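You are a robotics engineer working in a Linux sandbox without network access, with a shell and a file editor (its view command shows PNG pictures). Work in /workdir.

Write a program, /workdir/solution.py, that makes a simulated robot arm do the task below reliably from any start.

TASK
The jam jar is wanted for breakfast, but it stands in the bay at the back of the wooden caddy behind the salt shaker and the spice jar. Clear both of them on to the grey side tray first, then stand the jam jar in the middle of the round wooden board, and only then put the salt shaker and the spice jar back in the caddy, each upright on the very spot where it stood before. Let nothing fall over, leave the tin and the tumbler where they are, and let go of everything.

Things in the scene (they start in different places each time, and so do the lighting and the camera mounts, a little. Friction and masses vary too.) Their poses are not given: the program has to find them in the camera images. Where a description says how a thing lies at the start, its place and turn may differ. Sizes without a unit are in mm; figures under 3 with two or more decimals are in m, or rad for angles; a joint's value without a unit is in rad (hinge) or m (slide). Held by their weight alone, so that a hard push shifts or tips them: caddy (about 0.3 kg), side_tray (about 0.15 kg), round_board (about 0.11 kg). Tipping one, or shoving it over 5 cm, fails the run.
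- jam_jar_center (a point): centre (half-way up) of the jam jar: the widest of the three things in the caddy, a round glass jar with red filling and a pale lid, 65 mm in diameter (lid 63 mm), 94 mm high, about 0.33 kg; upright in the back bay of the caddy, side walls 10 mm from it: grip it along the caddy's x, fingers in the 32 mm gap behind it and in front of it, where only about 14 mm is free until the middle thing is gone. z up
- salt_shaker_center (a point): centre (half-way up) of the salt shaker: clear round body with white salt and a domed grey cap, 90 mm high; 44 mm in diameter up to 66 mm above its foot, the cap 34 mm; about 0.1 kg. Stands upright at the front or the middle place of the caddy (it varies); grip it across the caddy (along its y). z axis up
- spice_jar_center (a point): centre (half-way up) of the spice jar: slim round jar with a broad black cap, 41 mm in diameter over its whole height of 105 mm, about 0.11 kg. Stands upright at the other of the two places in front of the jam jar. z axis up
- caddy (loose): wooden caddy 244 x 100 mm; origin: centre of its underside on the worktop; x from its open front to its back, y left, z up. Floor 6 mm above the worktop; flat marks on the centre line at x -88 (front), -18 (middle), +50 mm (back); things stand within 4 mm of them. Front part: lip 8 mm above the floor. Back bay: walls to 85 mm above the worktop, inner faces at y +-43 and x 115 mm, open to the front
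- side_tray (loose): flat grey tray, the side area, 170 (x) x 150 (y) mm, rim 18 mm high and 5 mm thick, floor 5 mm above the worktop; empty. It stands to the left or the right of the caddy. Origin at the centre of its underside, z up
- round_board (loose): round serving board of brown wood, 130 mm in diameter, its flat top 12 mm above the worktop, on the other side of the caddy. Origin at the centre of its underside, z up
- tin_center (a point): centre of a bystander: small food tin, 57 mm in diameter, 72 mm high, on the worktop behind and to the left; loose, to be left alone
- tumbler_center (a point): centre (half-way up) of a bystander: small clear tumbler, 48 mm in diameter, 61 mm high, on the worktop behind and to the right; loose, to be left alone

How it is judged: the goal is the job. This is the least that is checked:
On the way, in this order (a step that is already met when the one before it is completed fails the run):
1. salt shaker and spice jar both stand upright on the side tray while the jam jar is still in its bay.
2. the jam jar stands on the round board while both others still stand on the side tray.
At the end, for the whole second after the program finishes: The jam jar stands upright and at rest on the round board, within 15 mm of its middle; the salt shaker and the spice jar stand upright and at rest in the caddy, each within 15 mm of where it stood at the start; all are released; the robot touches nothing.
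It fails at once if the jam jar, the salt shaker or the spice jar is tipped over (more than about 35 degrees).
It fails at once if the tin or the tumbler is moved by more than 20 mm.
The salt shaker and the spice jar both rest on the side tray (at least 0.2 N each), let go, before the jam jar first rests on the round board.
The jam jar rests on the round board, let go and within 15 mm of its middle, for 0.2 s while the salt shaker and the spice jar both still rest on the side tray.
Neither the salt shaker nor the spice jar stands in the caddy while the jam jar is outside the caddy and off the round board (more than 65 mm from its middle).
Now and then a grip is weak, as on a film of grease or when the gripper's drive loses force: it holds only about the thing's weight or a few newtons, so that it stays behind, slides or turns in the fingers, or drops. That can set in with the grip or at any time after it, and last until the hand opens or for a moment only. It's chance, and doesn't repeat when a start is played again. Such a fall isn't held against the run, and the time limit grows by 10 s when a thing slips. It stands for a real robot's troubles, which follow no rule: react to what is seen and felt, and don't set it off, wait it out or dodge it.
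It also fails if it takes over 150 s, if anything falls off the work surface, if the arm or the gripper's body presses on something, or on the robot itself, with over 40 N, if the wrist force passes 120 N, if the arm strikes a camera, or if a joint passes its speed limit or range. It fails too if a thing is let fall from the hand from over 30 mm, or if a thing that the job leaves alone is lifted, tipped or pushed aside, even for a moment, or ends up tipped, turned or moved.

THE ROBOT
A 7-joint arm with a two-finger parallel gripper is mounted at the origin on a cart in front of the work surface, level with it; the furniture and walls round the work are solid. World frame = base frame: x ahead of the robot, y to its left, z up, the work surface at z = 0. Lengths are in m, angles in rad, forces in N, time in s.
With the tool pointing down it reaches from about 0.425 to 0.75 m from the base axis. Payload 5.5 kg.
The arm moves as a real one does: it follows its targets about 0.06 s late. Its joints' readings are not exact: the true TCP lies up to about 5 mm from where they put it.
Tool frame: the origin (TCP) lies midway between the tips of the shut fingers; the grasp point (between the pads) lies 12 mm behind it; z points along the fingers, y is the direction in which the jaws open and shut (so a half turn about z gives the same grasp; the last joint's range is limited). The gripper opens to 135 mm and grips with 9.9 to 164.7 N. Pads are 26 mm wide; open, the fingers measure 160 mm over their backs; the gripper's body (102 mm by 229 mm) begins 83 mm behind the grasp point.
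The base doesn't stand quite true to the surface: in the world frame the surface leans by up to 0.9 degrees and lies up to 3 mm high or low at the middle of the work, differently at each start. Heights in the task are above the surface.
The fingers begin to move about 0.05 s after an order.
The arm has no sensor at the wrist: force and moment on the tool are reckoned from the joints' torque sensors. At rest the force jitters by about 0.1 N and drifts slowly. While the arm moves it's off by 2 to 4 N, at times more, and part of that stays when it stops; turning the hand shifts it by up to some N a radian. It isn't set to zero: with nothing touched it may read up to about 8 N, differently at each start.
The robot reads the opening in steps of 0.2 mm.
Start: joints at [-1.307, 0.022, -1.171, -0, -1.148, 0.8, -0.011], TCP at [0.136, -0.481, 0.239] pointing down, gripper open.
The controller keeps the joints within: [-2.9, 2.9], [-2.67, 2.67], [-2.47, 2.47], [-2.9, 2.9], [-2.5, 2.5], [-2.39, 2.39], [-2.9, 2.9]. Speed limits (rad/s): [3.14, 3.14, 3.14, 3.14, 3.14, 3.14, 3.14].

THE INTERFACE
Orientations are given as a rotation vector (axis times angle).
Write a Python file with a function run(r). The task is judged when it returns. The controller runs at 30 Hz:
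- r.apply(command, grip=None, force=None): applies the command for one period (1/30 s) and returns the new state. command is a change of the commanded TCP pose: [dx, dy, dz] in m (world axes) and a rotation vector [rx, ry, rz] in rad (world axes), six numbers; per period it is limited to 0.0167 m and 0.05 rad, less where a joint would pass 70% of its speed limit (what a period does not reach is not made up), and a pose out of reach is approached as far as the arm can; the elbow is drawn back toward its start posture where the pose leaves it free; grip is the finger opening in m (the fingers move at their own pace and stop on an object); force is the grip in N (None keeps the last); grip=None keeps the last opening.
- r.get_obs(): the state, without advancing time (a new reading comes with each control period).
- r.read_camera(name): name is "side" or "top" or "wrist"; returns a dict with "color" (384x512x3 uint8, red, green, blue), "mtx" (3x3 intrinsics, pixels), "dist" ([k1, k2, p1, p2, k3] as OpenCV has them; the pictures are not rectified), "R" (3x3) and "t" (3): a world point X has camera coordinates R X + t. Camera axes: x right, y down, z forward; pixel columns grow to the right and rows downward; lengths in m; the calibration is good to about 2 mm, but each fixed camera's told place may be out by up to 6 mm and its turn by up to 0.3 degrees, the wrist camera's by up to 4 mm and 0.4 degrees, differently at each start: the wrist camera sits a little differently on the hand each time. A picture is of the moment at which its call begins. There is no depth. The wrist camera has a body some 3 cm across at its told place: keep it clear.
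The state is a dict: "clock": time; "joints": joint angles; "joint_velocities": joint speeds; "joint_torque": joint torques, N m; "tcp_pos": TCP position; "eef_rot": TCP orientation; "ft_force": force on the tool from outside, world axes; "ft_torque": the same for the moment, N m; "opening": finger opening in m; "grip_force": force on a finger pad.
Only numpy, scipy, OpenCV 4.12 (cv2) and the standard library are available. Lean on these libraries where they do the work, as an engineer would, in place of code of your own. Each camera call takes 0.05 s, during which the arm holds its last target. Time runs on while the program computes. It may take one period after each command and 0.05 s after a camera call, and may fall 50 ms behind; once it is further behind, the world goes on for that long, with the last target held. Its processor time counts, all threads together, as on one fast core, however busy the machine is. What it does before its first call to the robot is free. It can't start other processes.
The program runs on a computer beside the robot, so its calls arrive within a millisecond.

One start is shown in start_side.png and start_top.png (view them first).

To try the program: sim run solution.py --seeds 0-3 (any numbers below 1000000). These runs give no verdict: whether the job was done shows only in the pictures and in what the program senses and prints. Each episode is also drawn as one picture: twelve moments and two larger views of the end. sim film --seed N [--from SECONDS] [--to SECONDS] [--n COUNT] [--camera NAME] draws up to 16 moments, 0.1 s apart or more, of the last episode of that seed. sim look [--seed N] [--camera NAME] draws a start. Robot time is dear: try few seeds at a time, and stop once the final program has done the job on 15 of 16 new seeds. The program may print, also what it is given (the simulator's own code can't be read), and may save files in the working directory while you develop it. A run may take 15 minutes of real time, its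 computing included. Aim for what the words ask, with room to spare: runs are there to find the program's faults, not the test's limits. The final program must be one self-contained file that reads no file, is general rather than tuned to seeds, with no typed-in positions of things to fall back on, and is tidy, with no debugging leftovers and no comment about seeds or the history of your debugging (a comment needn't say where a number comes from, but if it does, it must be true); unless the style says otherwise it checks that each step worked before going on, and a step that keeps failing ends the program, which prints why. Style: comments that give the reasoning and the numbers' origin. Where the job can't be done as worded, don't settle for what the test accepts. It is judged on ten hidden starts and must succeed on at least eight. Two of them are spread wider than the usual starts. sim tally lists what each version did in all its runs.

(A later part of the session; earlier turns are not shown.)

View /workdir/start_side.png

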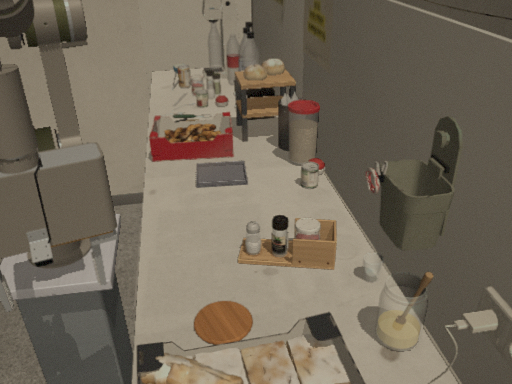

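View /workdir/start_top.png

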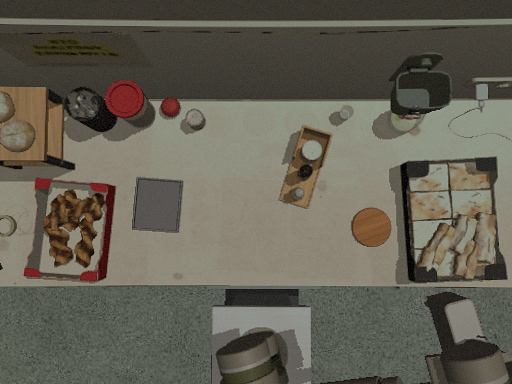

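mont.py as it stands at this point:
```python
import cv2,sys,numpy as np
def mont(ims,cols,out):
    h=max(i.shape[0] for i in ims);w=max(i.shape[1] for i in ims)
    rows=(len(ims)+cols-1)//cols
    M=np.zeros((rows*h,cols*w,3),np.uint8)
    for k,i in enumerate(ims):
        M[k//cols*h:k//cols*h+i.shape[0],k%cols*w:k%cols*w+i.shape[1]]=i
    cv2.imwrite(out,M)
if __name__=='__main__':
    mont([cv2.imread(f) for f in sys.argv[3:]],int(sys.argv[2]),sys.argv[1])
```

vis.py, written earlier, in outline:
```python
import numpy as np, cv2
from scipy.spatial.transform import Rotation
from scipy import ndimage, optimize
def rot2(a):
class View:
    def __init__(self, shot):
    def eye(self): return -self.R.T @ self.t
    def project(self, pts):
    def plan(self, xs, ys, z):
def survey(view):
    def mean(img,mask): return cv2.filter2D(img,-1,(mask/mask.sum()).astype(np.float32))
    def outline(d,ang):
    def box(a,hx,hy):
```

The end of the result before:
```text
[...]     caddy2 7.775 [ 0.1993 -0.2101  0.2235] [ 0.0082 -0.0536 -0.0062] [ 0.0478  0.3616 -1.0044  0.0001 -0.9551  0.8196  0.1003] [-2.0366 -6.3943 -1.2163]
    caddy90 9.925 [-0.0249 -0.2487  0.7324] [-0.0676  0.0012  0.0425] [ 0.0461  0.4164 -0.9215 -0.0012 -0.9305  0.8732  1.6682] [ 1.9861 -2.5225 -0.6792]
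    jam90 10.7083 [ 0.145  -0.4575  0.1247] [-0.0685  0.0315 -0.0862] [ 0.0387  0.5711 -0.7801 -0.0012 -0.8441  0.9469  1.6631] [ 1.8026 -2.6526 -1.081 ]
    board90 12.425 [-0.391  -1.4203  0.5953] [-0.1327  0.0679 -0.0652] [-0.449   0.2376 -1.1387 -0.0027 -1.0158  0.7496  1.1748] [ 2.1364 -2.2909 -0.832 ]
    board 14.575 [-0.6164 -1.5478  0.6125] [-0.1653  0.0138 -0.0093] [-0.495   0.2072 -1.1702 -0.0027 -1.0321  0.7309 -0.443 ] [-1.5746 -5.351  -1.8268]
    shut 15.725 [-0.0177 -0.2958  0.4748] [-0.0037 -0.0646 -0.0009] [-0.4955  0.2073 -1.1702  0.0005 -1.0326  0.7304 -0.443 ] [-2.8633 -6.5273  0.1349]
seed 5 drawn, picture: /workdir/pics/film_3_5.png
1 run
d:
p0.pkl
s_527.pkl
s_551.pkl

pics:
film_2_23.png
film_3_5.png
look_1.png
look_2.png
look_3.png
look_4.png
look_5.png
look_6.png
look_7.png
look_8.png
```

```bash
cd /workdir; python3 - <<'E'
import pickle,cv2,numpy as np
from mont import mont
for k,f in enumerate(['551','527']):
    D=pickle.load(open(f'd/s_{f}.pkl','rb'))
    mont([s[1]['color'][...,::-1] for s in D['S']],3,f'm{k}.png')
np.set_printoptions(precision=3,suppress=True,linewidth=200)
print(D['log'][-36:,[0,7,8,9,10,11]])
from scipy.spatial.transform import Rotation as Ro
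for n,c,o in D['S']:
    Rt=Ro.from_rotvec(o['eef_rot']).as_matrix();print(1e3*Rt.T@(-c['R'].T@c['t']-o['tcp_pos']),np.degrees(Ro.from_matrix(Rt.T@c['R'].T).as_rotvec()))
E
```

View /workdir/m0.png

View /workdir/m1.png

View /workdir/pics/film_3_5.png

```text
[[14.508 -1.149 -5.657 -1.802  0.135  0.   ]
 [14.542 -1.433 -5.564 -1.53   0.135  0.   ]
 [14.575 -1.575 -5.351 -1.827  0.135  0.   ]
 [14.658 -1.563 -5.234 -1.735  0.135  0.   ]
 [14.692 -1.768 -6.399 -1.494  0.134  0.   ]
 [14.725 -2.034 -6.47  -0.859  0.131  0.   ]
 [14.758 -1.713 -6.819 -0.221  0.126  0.   ]
 [14.792 -2.127 -6.936 -0.259  0.12   0.   ]
 [14.825 -2.214 -6.631  0.123  0.113  0.   ]
 [14.858 -2.152 -6.583  0.253  0.107  0.   ]
 [14.892 -2.173 -6.673  0.398  0.1    0.   ]
 [14.925 -2.256 -6.856  0.46   0.093  0.   ]
 [14.958 -2.461 -6.554  0.62   0.087  0.   ]
 [14.992 -2.645 -6.764  0.547  0.08   0.   ]
 [15.025 -2.547 -6.673  0.649  0.073  0.   ]
 [15.058 -2.746 -6.662  0.548  0.067  0.   ]
 [15.092 -2.699 -6.555  0.392  0.06   0.   ]
 [15.125 -2.797 -6.858  0.43   0.053  0.   ]
 [15.158 -2.739 -6.558  0.261  0.046  0.   ]
 [15.192 -2.972 -6.524  0.427  0.04   0.   ]
 [15.225 -2.981 -6.655  0.515  0.033  0.   ]
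 [15.258 -2.998 -6.457  0.368  0.026  0.   ]
 [15.292 -3.049 -6.525  0.404  0.019  0.   ]
 [15.325 -2.926 -6.462  0.301  0.013  0.   ]
 [15.358 -2.861 -6.503  0.159  0.007  0.   ]
 [15.392 -2.821 -6.507  0.106  0.003  0.   ]
 [15.425 -2.75  -6.499  0.123  0.002  0.   ]
 [15.458 -2.886 -6.484  0.142  0.001  0.   ]
 [15.492 -2.91  -6.462  0.189  0.001  0.   ]
 [15.525 -2.917 -6.43   0.159  0.001  0.   ]
 [15.558 -2.838 -6.429  0.19   0.001  0.   ]
 [15.592 -2.76  -6.512  0.137  0.001  0.   ]
 [15.625 -2.905 -6.466  0.246  0.001  0.   ]
 [15.658 -2.752 -6.455  0.104  0.001  0.   ]
 [15.692 -2.771 -6.446  0.248  0.001  0.   ]
 [15.725 -2.863 -6.527  0.135  0.001  0.   ]]
[  84.147   23.469 -194.562] [-12.36  -12.312  89.357]
[  84.153   23.461 -194.555] [-12.358 -12.312  89.355]
[  84.117   23.437 -194.571] [-12.363 -12.317  89.36 ]
[  84.133   23.463 -194.562] [-12.359 -12.312  89.357]
[  84.152   23.454 -194.505] [-12.356 -12.317  89.355]
[  84.149   23.443 -194.54 ] [-12.355 -12.315  89.352]
[  84.133   23.478 -194.546] [-12.359 -12.31   89.355]
[  84.147   23.47  -194.581] [-12.359 -12.315  89.357]
```

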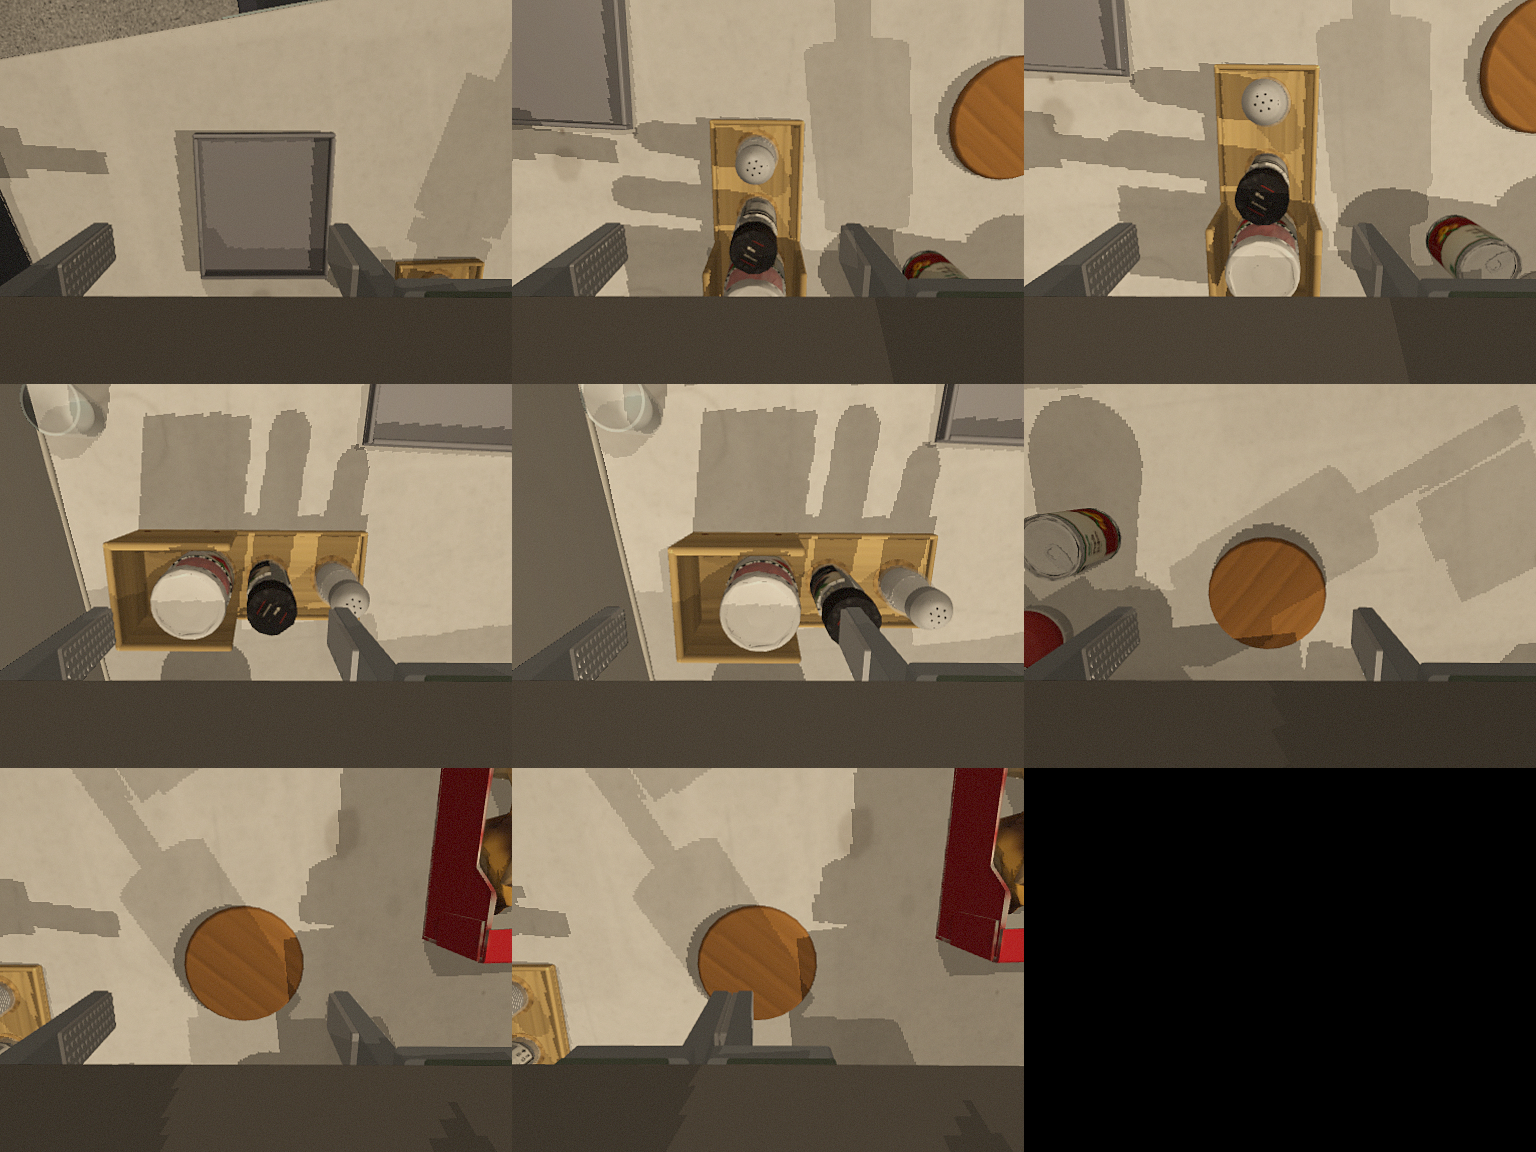

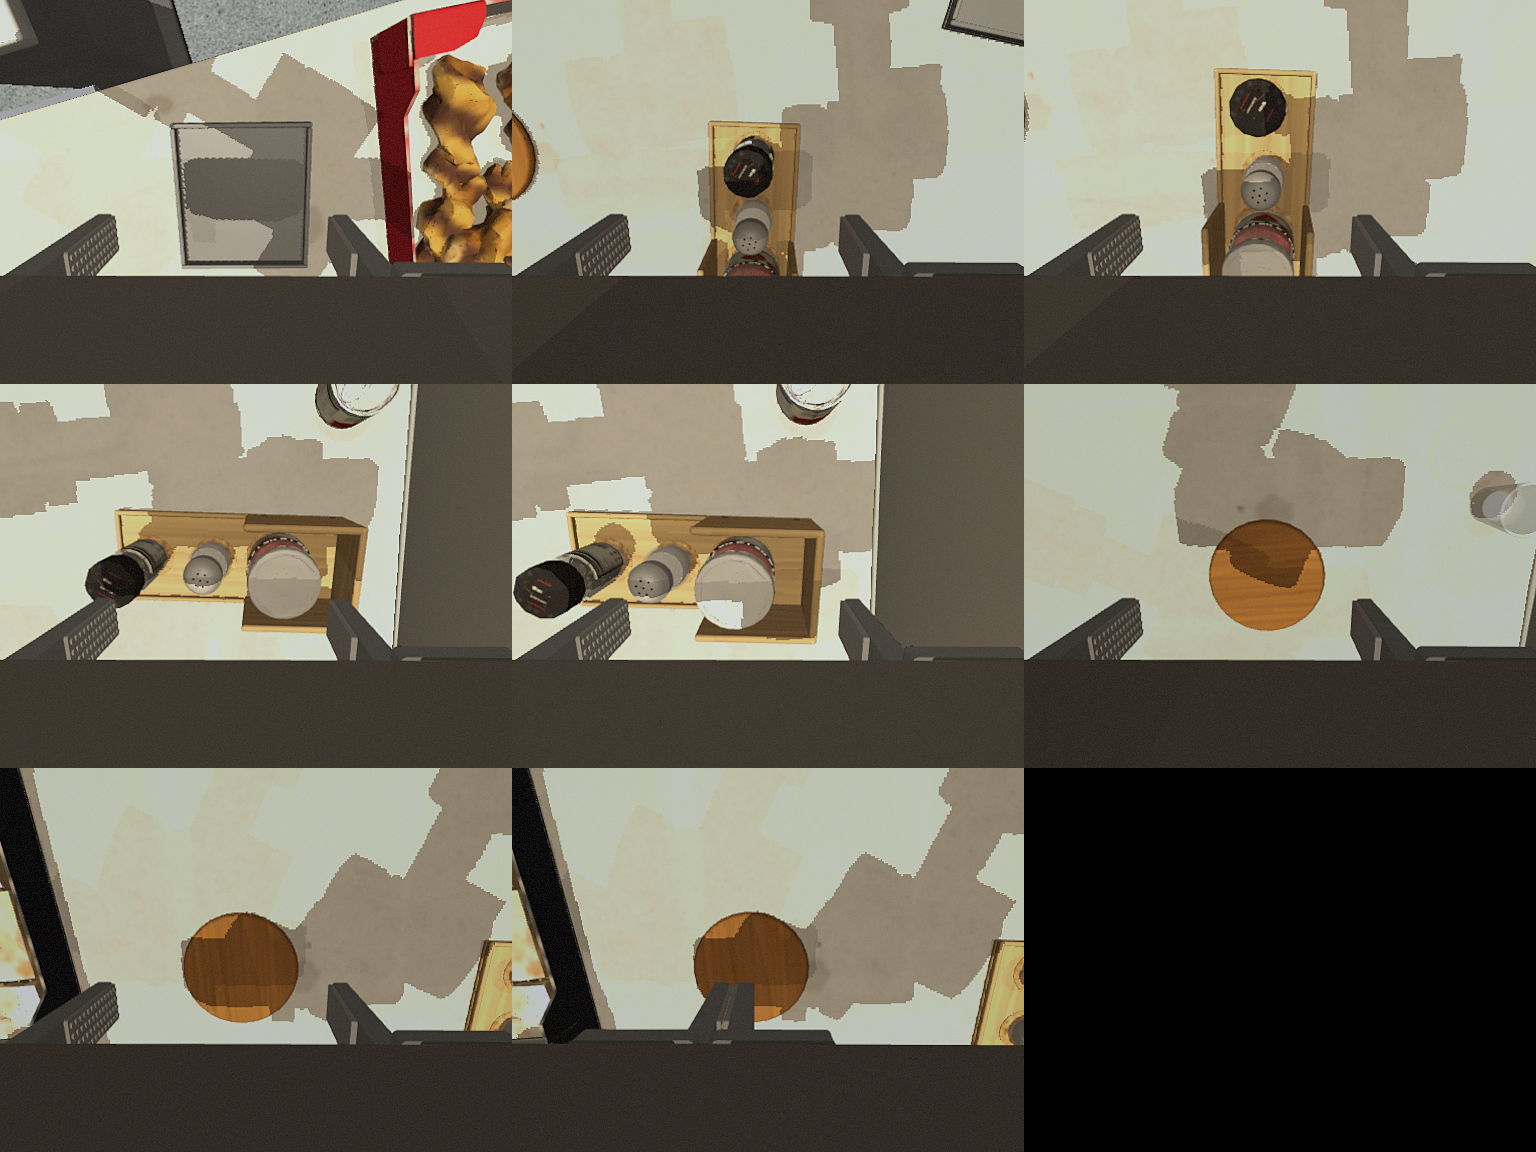

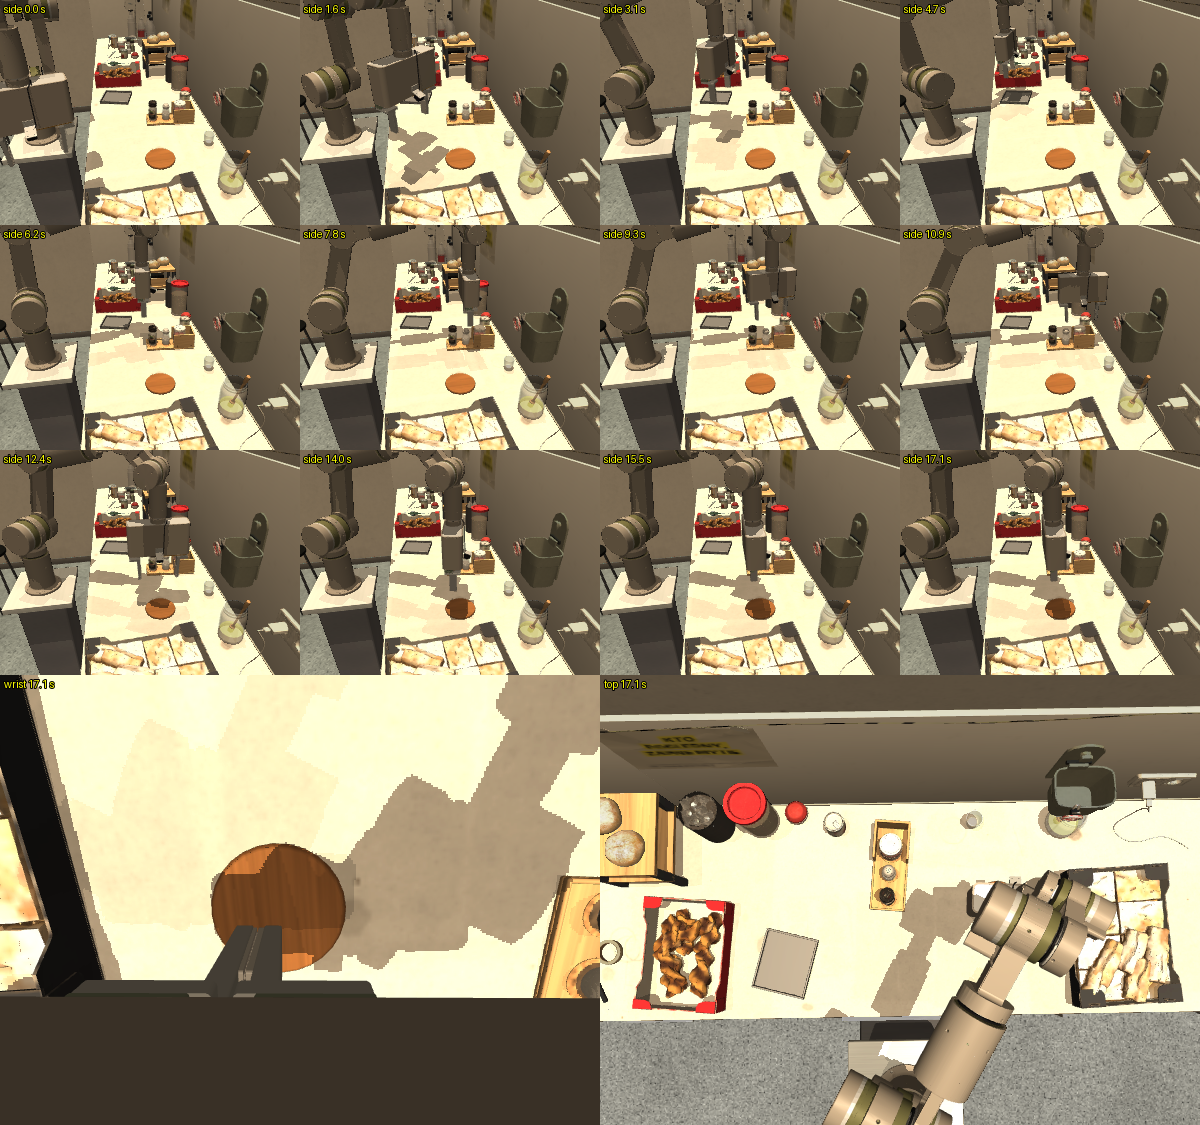

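```bash
cd /workdir; cat > t2.py <<'E'
from vis import *; import pickle
from mont import mont
ims=[]
for f in ['551','527']:
    D=pickle.load(open(f'd/s_{f}.pkl','rb'))
    for c in [D['top'],D['side'],D['S'][4][1]]:
        v=View(c); im=np.ascontiguousarray(c['color'][...,::-1]); im=cv2.resize(im,None,fx=1.3,fy=1.3)
        for x,col in [(0.8,(0,255,0)),(0.85,(0,0,255)),(0.9,(255,0,0))]:
            p=v.project(np.c_[np.full(30,x),np.linspace(-.3,.3,30),np.zeros(30)])
            cv2.polylines(im,[np.round(p*1.3).astype(np.int32)],False,col)
        ims.append(im)
mont(ims,3,'m.png')
ims=[]
for f in ['551','527']:
    D=pickle.load(open(f'd/s_{f}.pkl','rb'))
    for k in (2,4):
        ims.append(cv2.resize(D['S'][k][1]['color'][50:300,40:400,::-1] if k==4 and f=='527' else D['S'][k][1]['color'][50:300,110:470,::-1],None,fx=2.6,fy=2.6,interpolation=cv2.INTER_CUBIC))
mont(ims,2,'m1.png')
E
python3 t2.py; sim film --seed 5 --from 9.5 --to 11 --n 4 --camera side; sim film --seed 23 --from 7 --to 8.2 --n 4 --camera top
```

View /workdir/m.png

View /workdir/m1.png

```text
picture: /workdir/pics/part_0_5.png
picture: /workdir/pics/part_1_23.png
```

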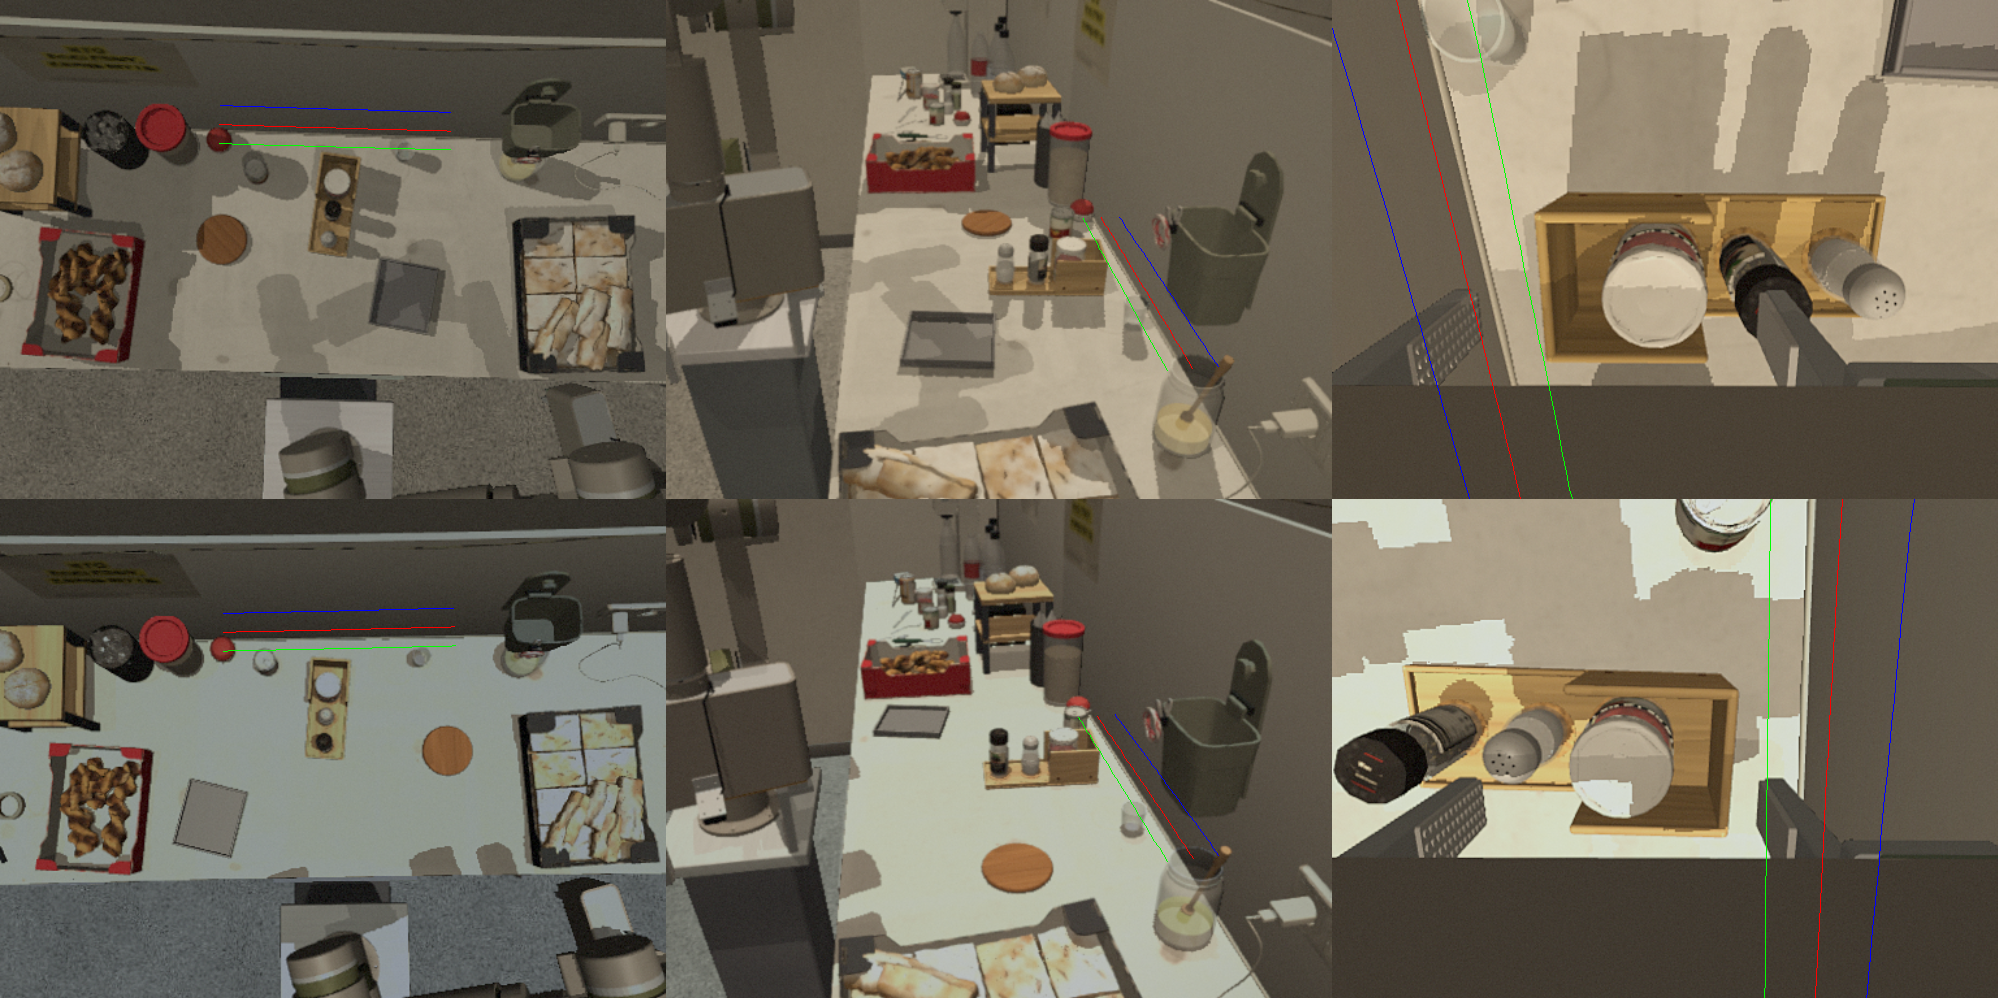

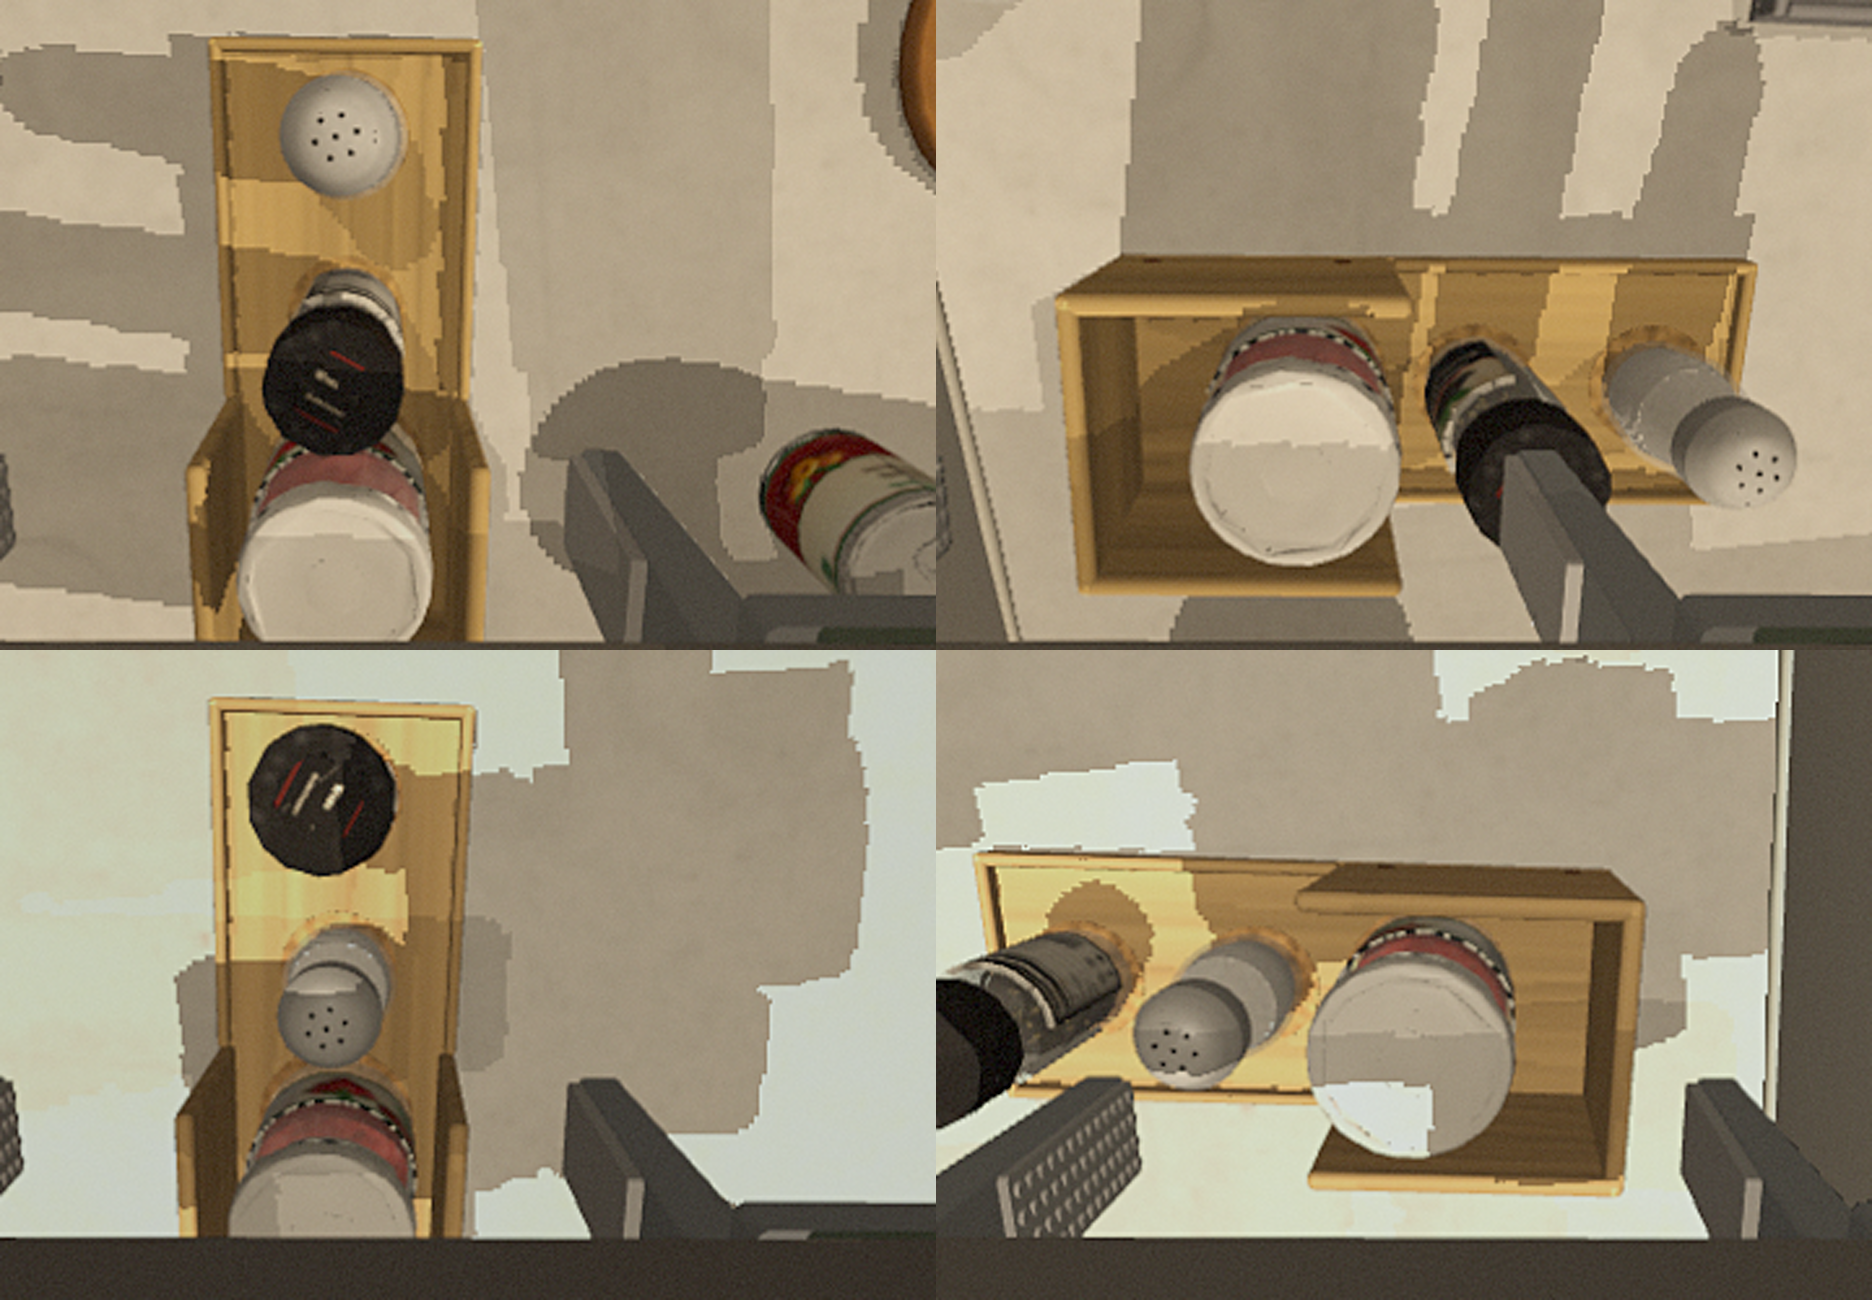

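```bash
cd /workdir; cat > t2.py <<'E'
from vis import *; import pickle
from mont import mont
ims=[]
for f in ['551','527']:
    D=pickle.load(open(f'd/s_{f}.pkl','rb'))
    for c in [D['top'],D['side']]:
        v=View(c); im=np.ascontiguousarray(c['color'][...,::-1]); im=cv2.resize(cv2.convertScaleAbs(im,alpha=1.6),None,fx=1.9,fy=1.9)
        if c is D['side']:
          import itertools
          Rt=Rotation.from_rotvec([-1.8958,-2.504,-0.0012]); p0=np.array([.1356,-.4809,.238])
          for z in(-.095,):
            q=np.array([[.051,.1145,z],[.051,-.1145,z],[-.051,-.1145,z],[-.051,.1145,z]])
            cv2.polylines(im,[np.round(v.project(Rt.apply(q)+p0)*1.9).astype(np.int32)],True,(0,255,255))
        ims.append(im)
    # wall top edge: brightest ridge
    def rays(c,px):
        n=cv2.undistortPoints(np.array(px,float)[:,None],c['mtx'],c['dist'])[:,0]
        return np.c_[n,np.ones(len(n))]@c['R'],-c['R'].T@c['t']
    g=D['top']['color'].mean(2); pt=[(u,np.argmax(g[:60,u])) for u in (150,256,380)]
    g=D['side']['color'].mean(2); ps=[(u,np.argmax(g[:70,u])) for u in (480,495,510)]
    print(pt,ps)
    d,e=rays(D['top'],pt); n=np.cross(d[0],d[2]); d2,e2=rays(D['side'],ps)
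    for k in d2: print(e2+k*((e-e2)@n)/(k@n))
mont(ims,2,'m.png')
E
python3 t2.py; python3 mont.py m1.png 1 pics/part_0_5.png pics/part_1_23.png
```

View /workdir/m.png

View /workdir/m1.png

```text
[(150, np.int64(20)), (256, np.int64(28)), (380, np.int64(32))] [(480, np.int64(22)), (495, np.int64(28)), (510, np.int64(33))]
[ 0.82495765 -0.37227797  0.61555873]
[ 0.8239668  -0.41680536  0.61566107]
[ 0.82238356 -0.45760934  0.61731345]
[(150, np.int64(32)), (256, np.int64(28)), (380, np.int64(29))] [(480, np.int64(18)), (495, np.int64(23)), (510, np.int64(27))]
[ 0.82684247 -0.42711092  0.60508605]
[ 0.8265945  -0.46708857  0.60456628]
[ 0.82572125 -0.50404365  0.60559562]
```

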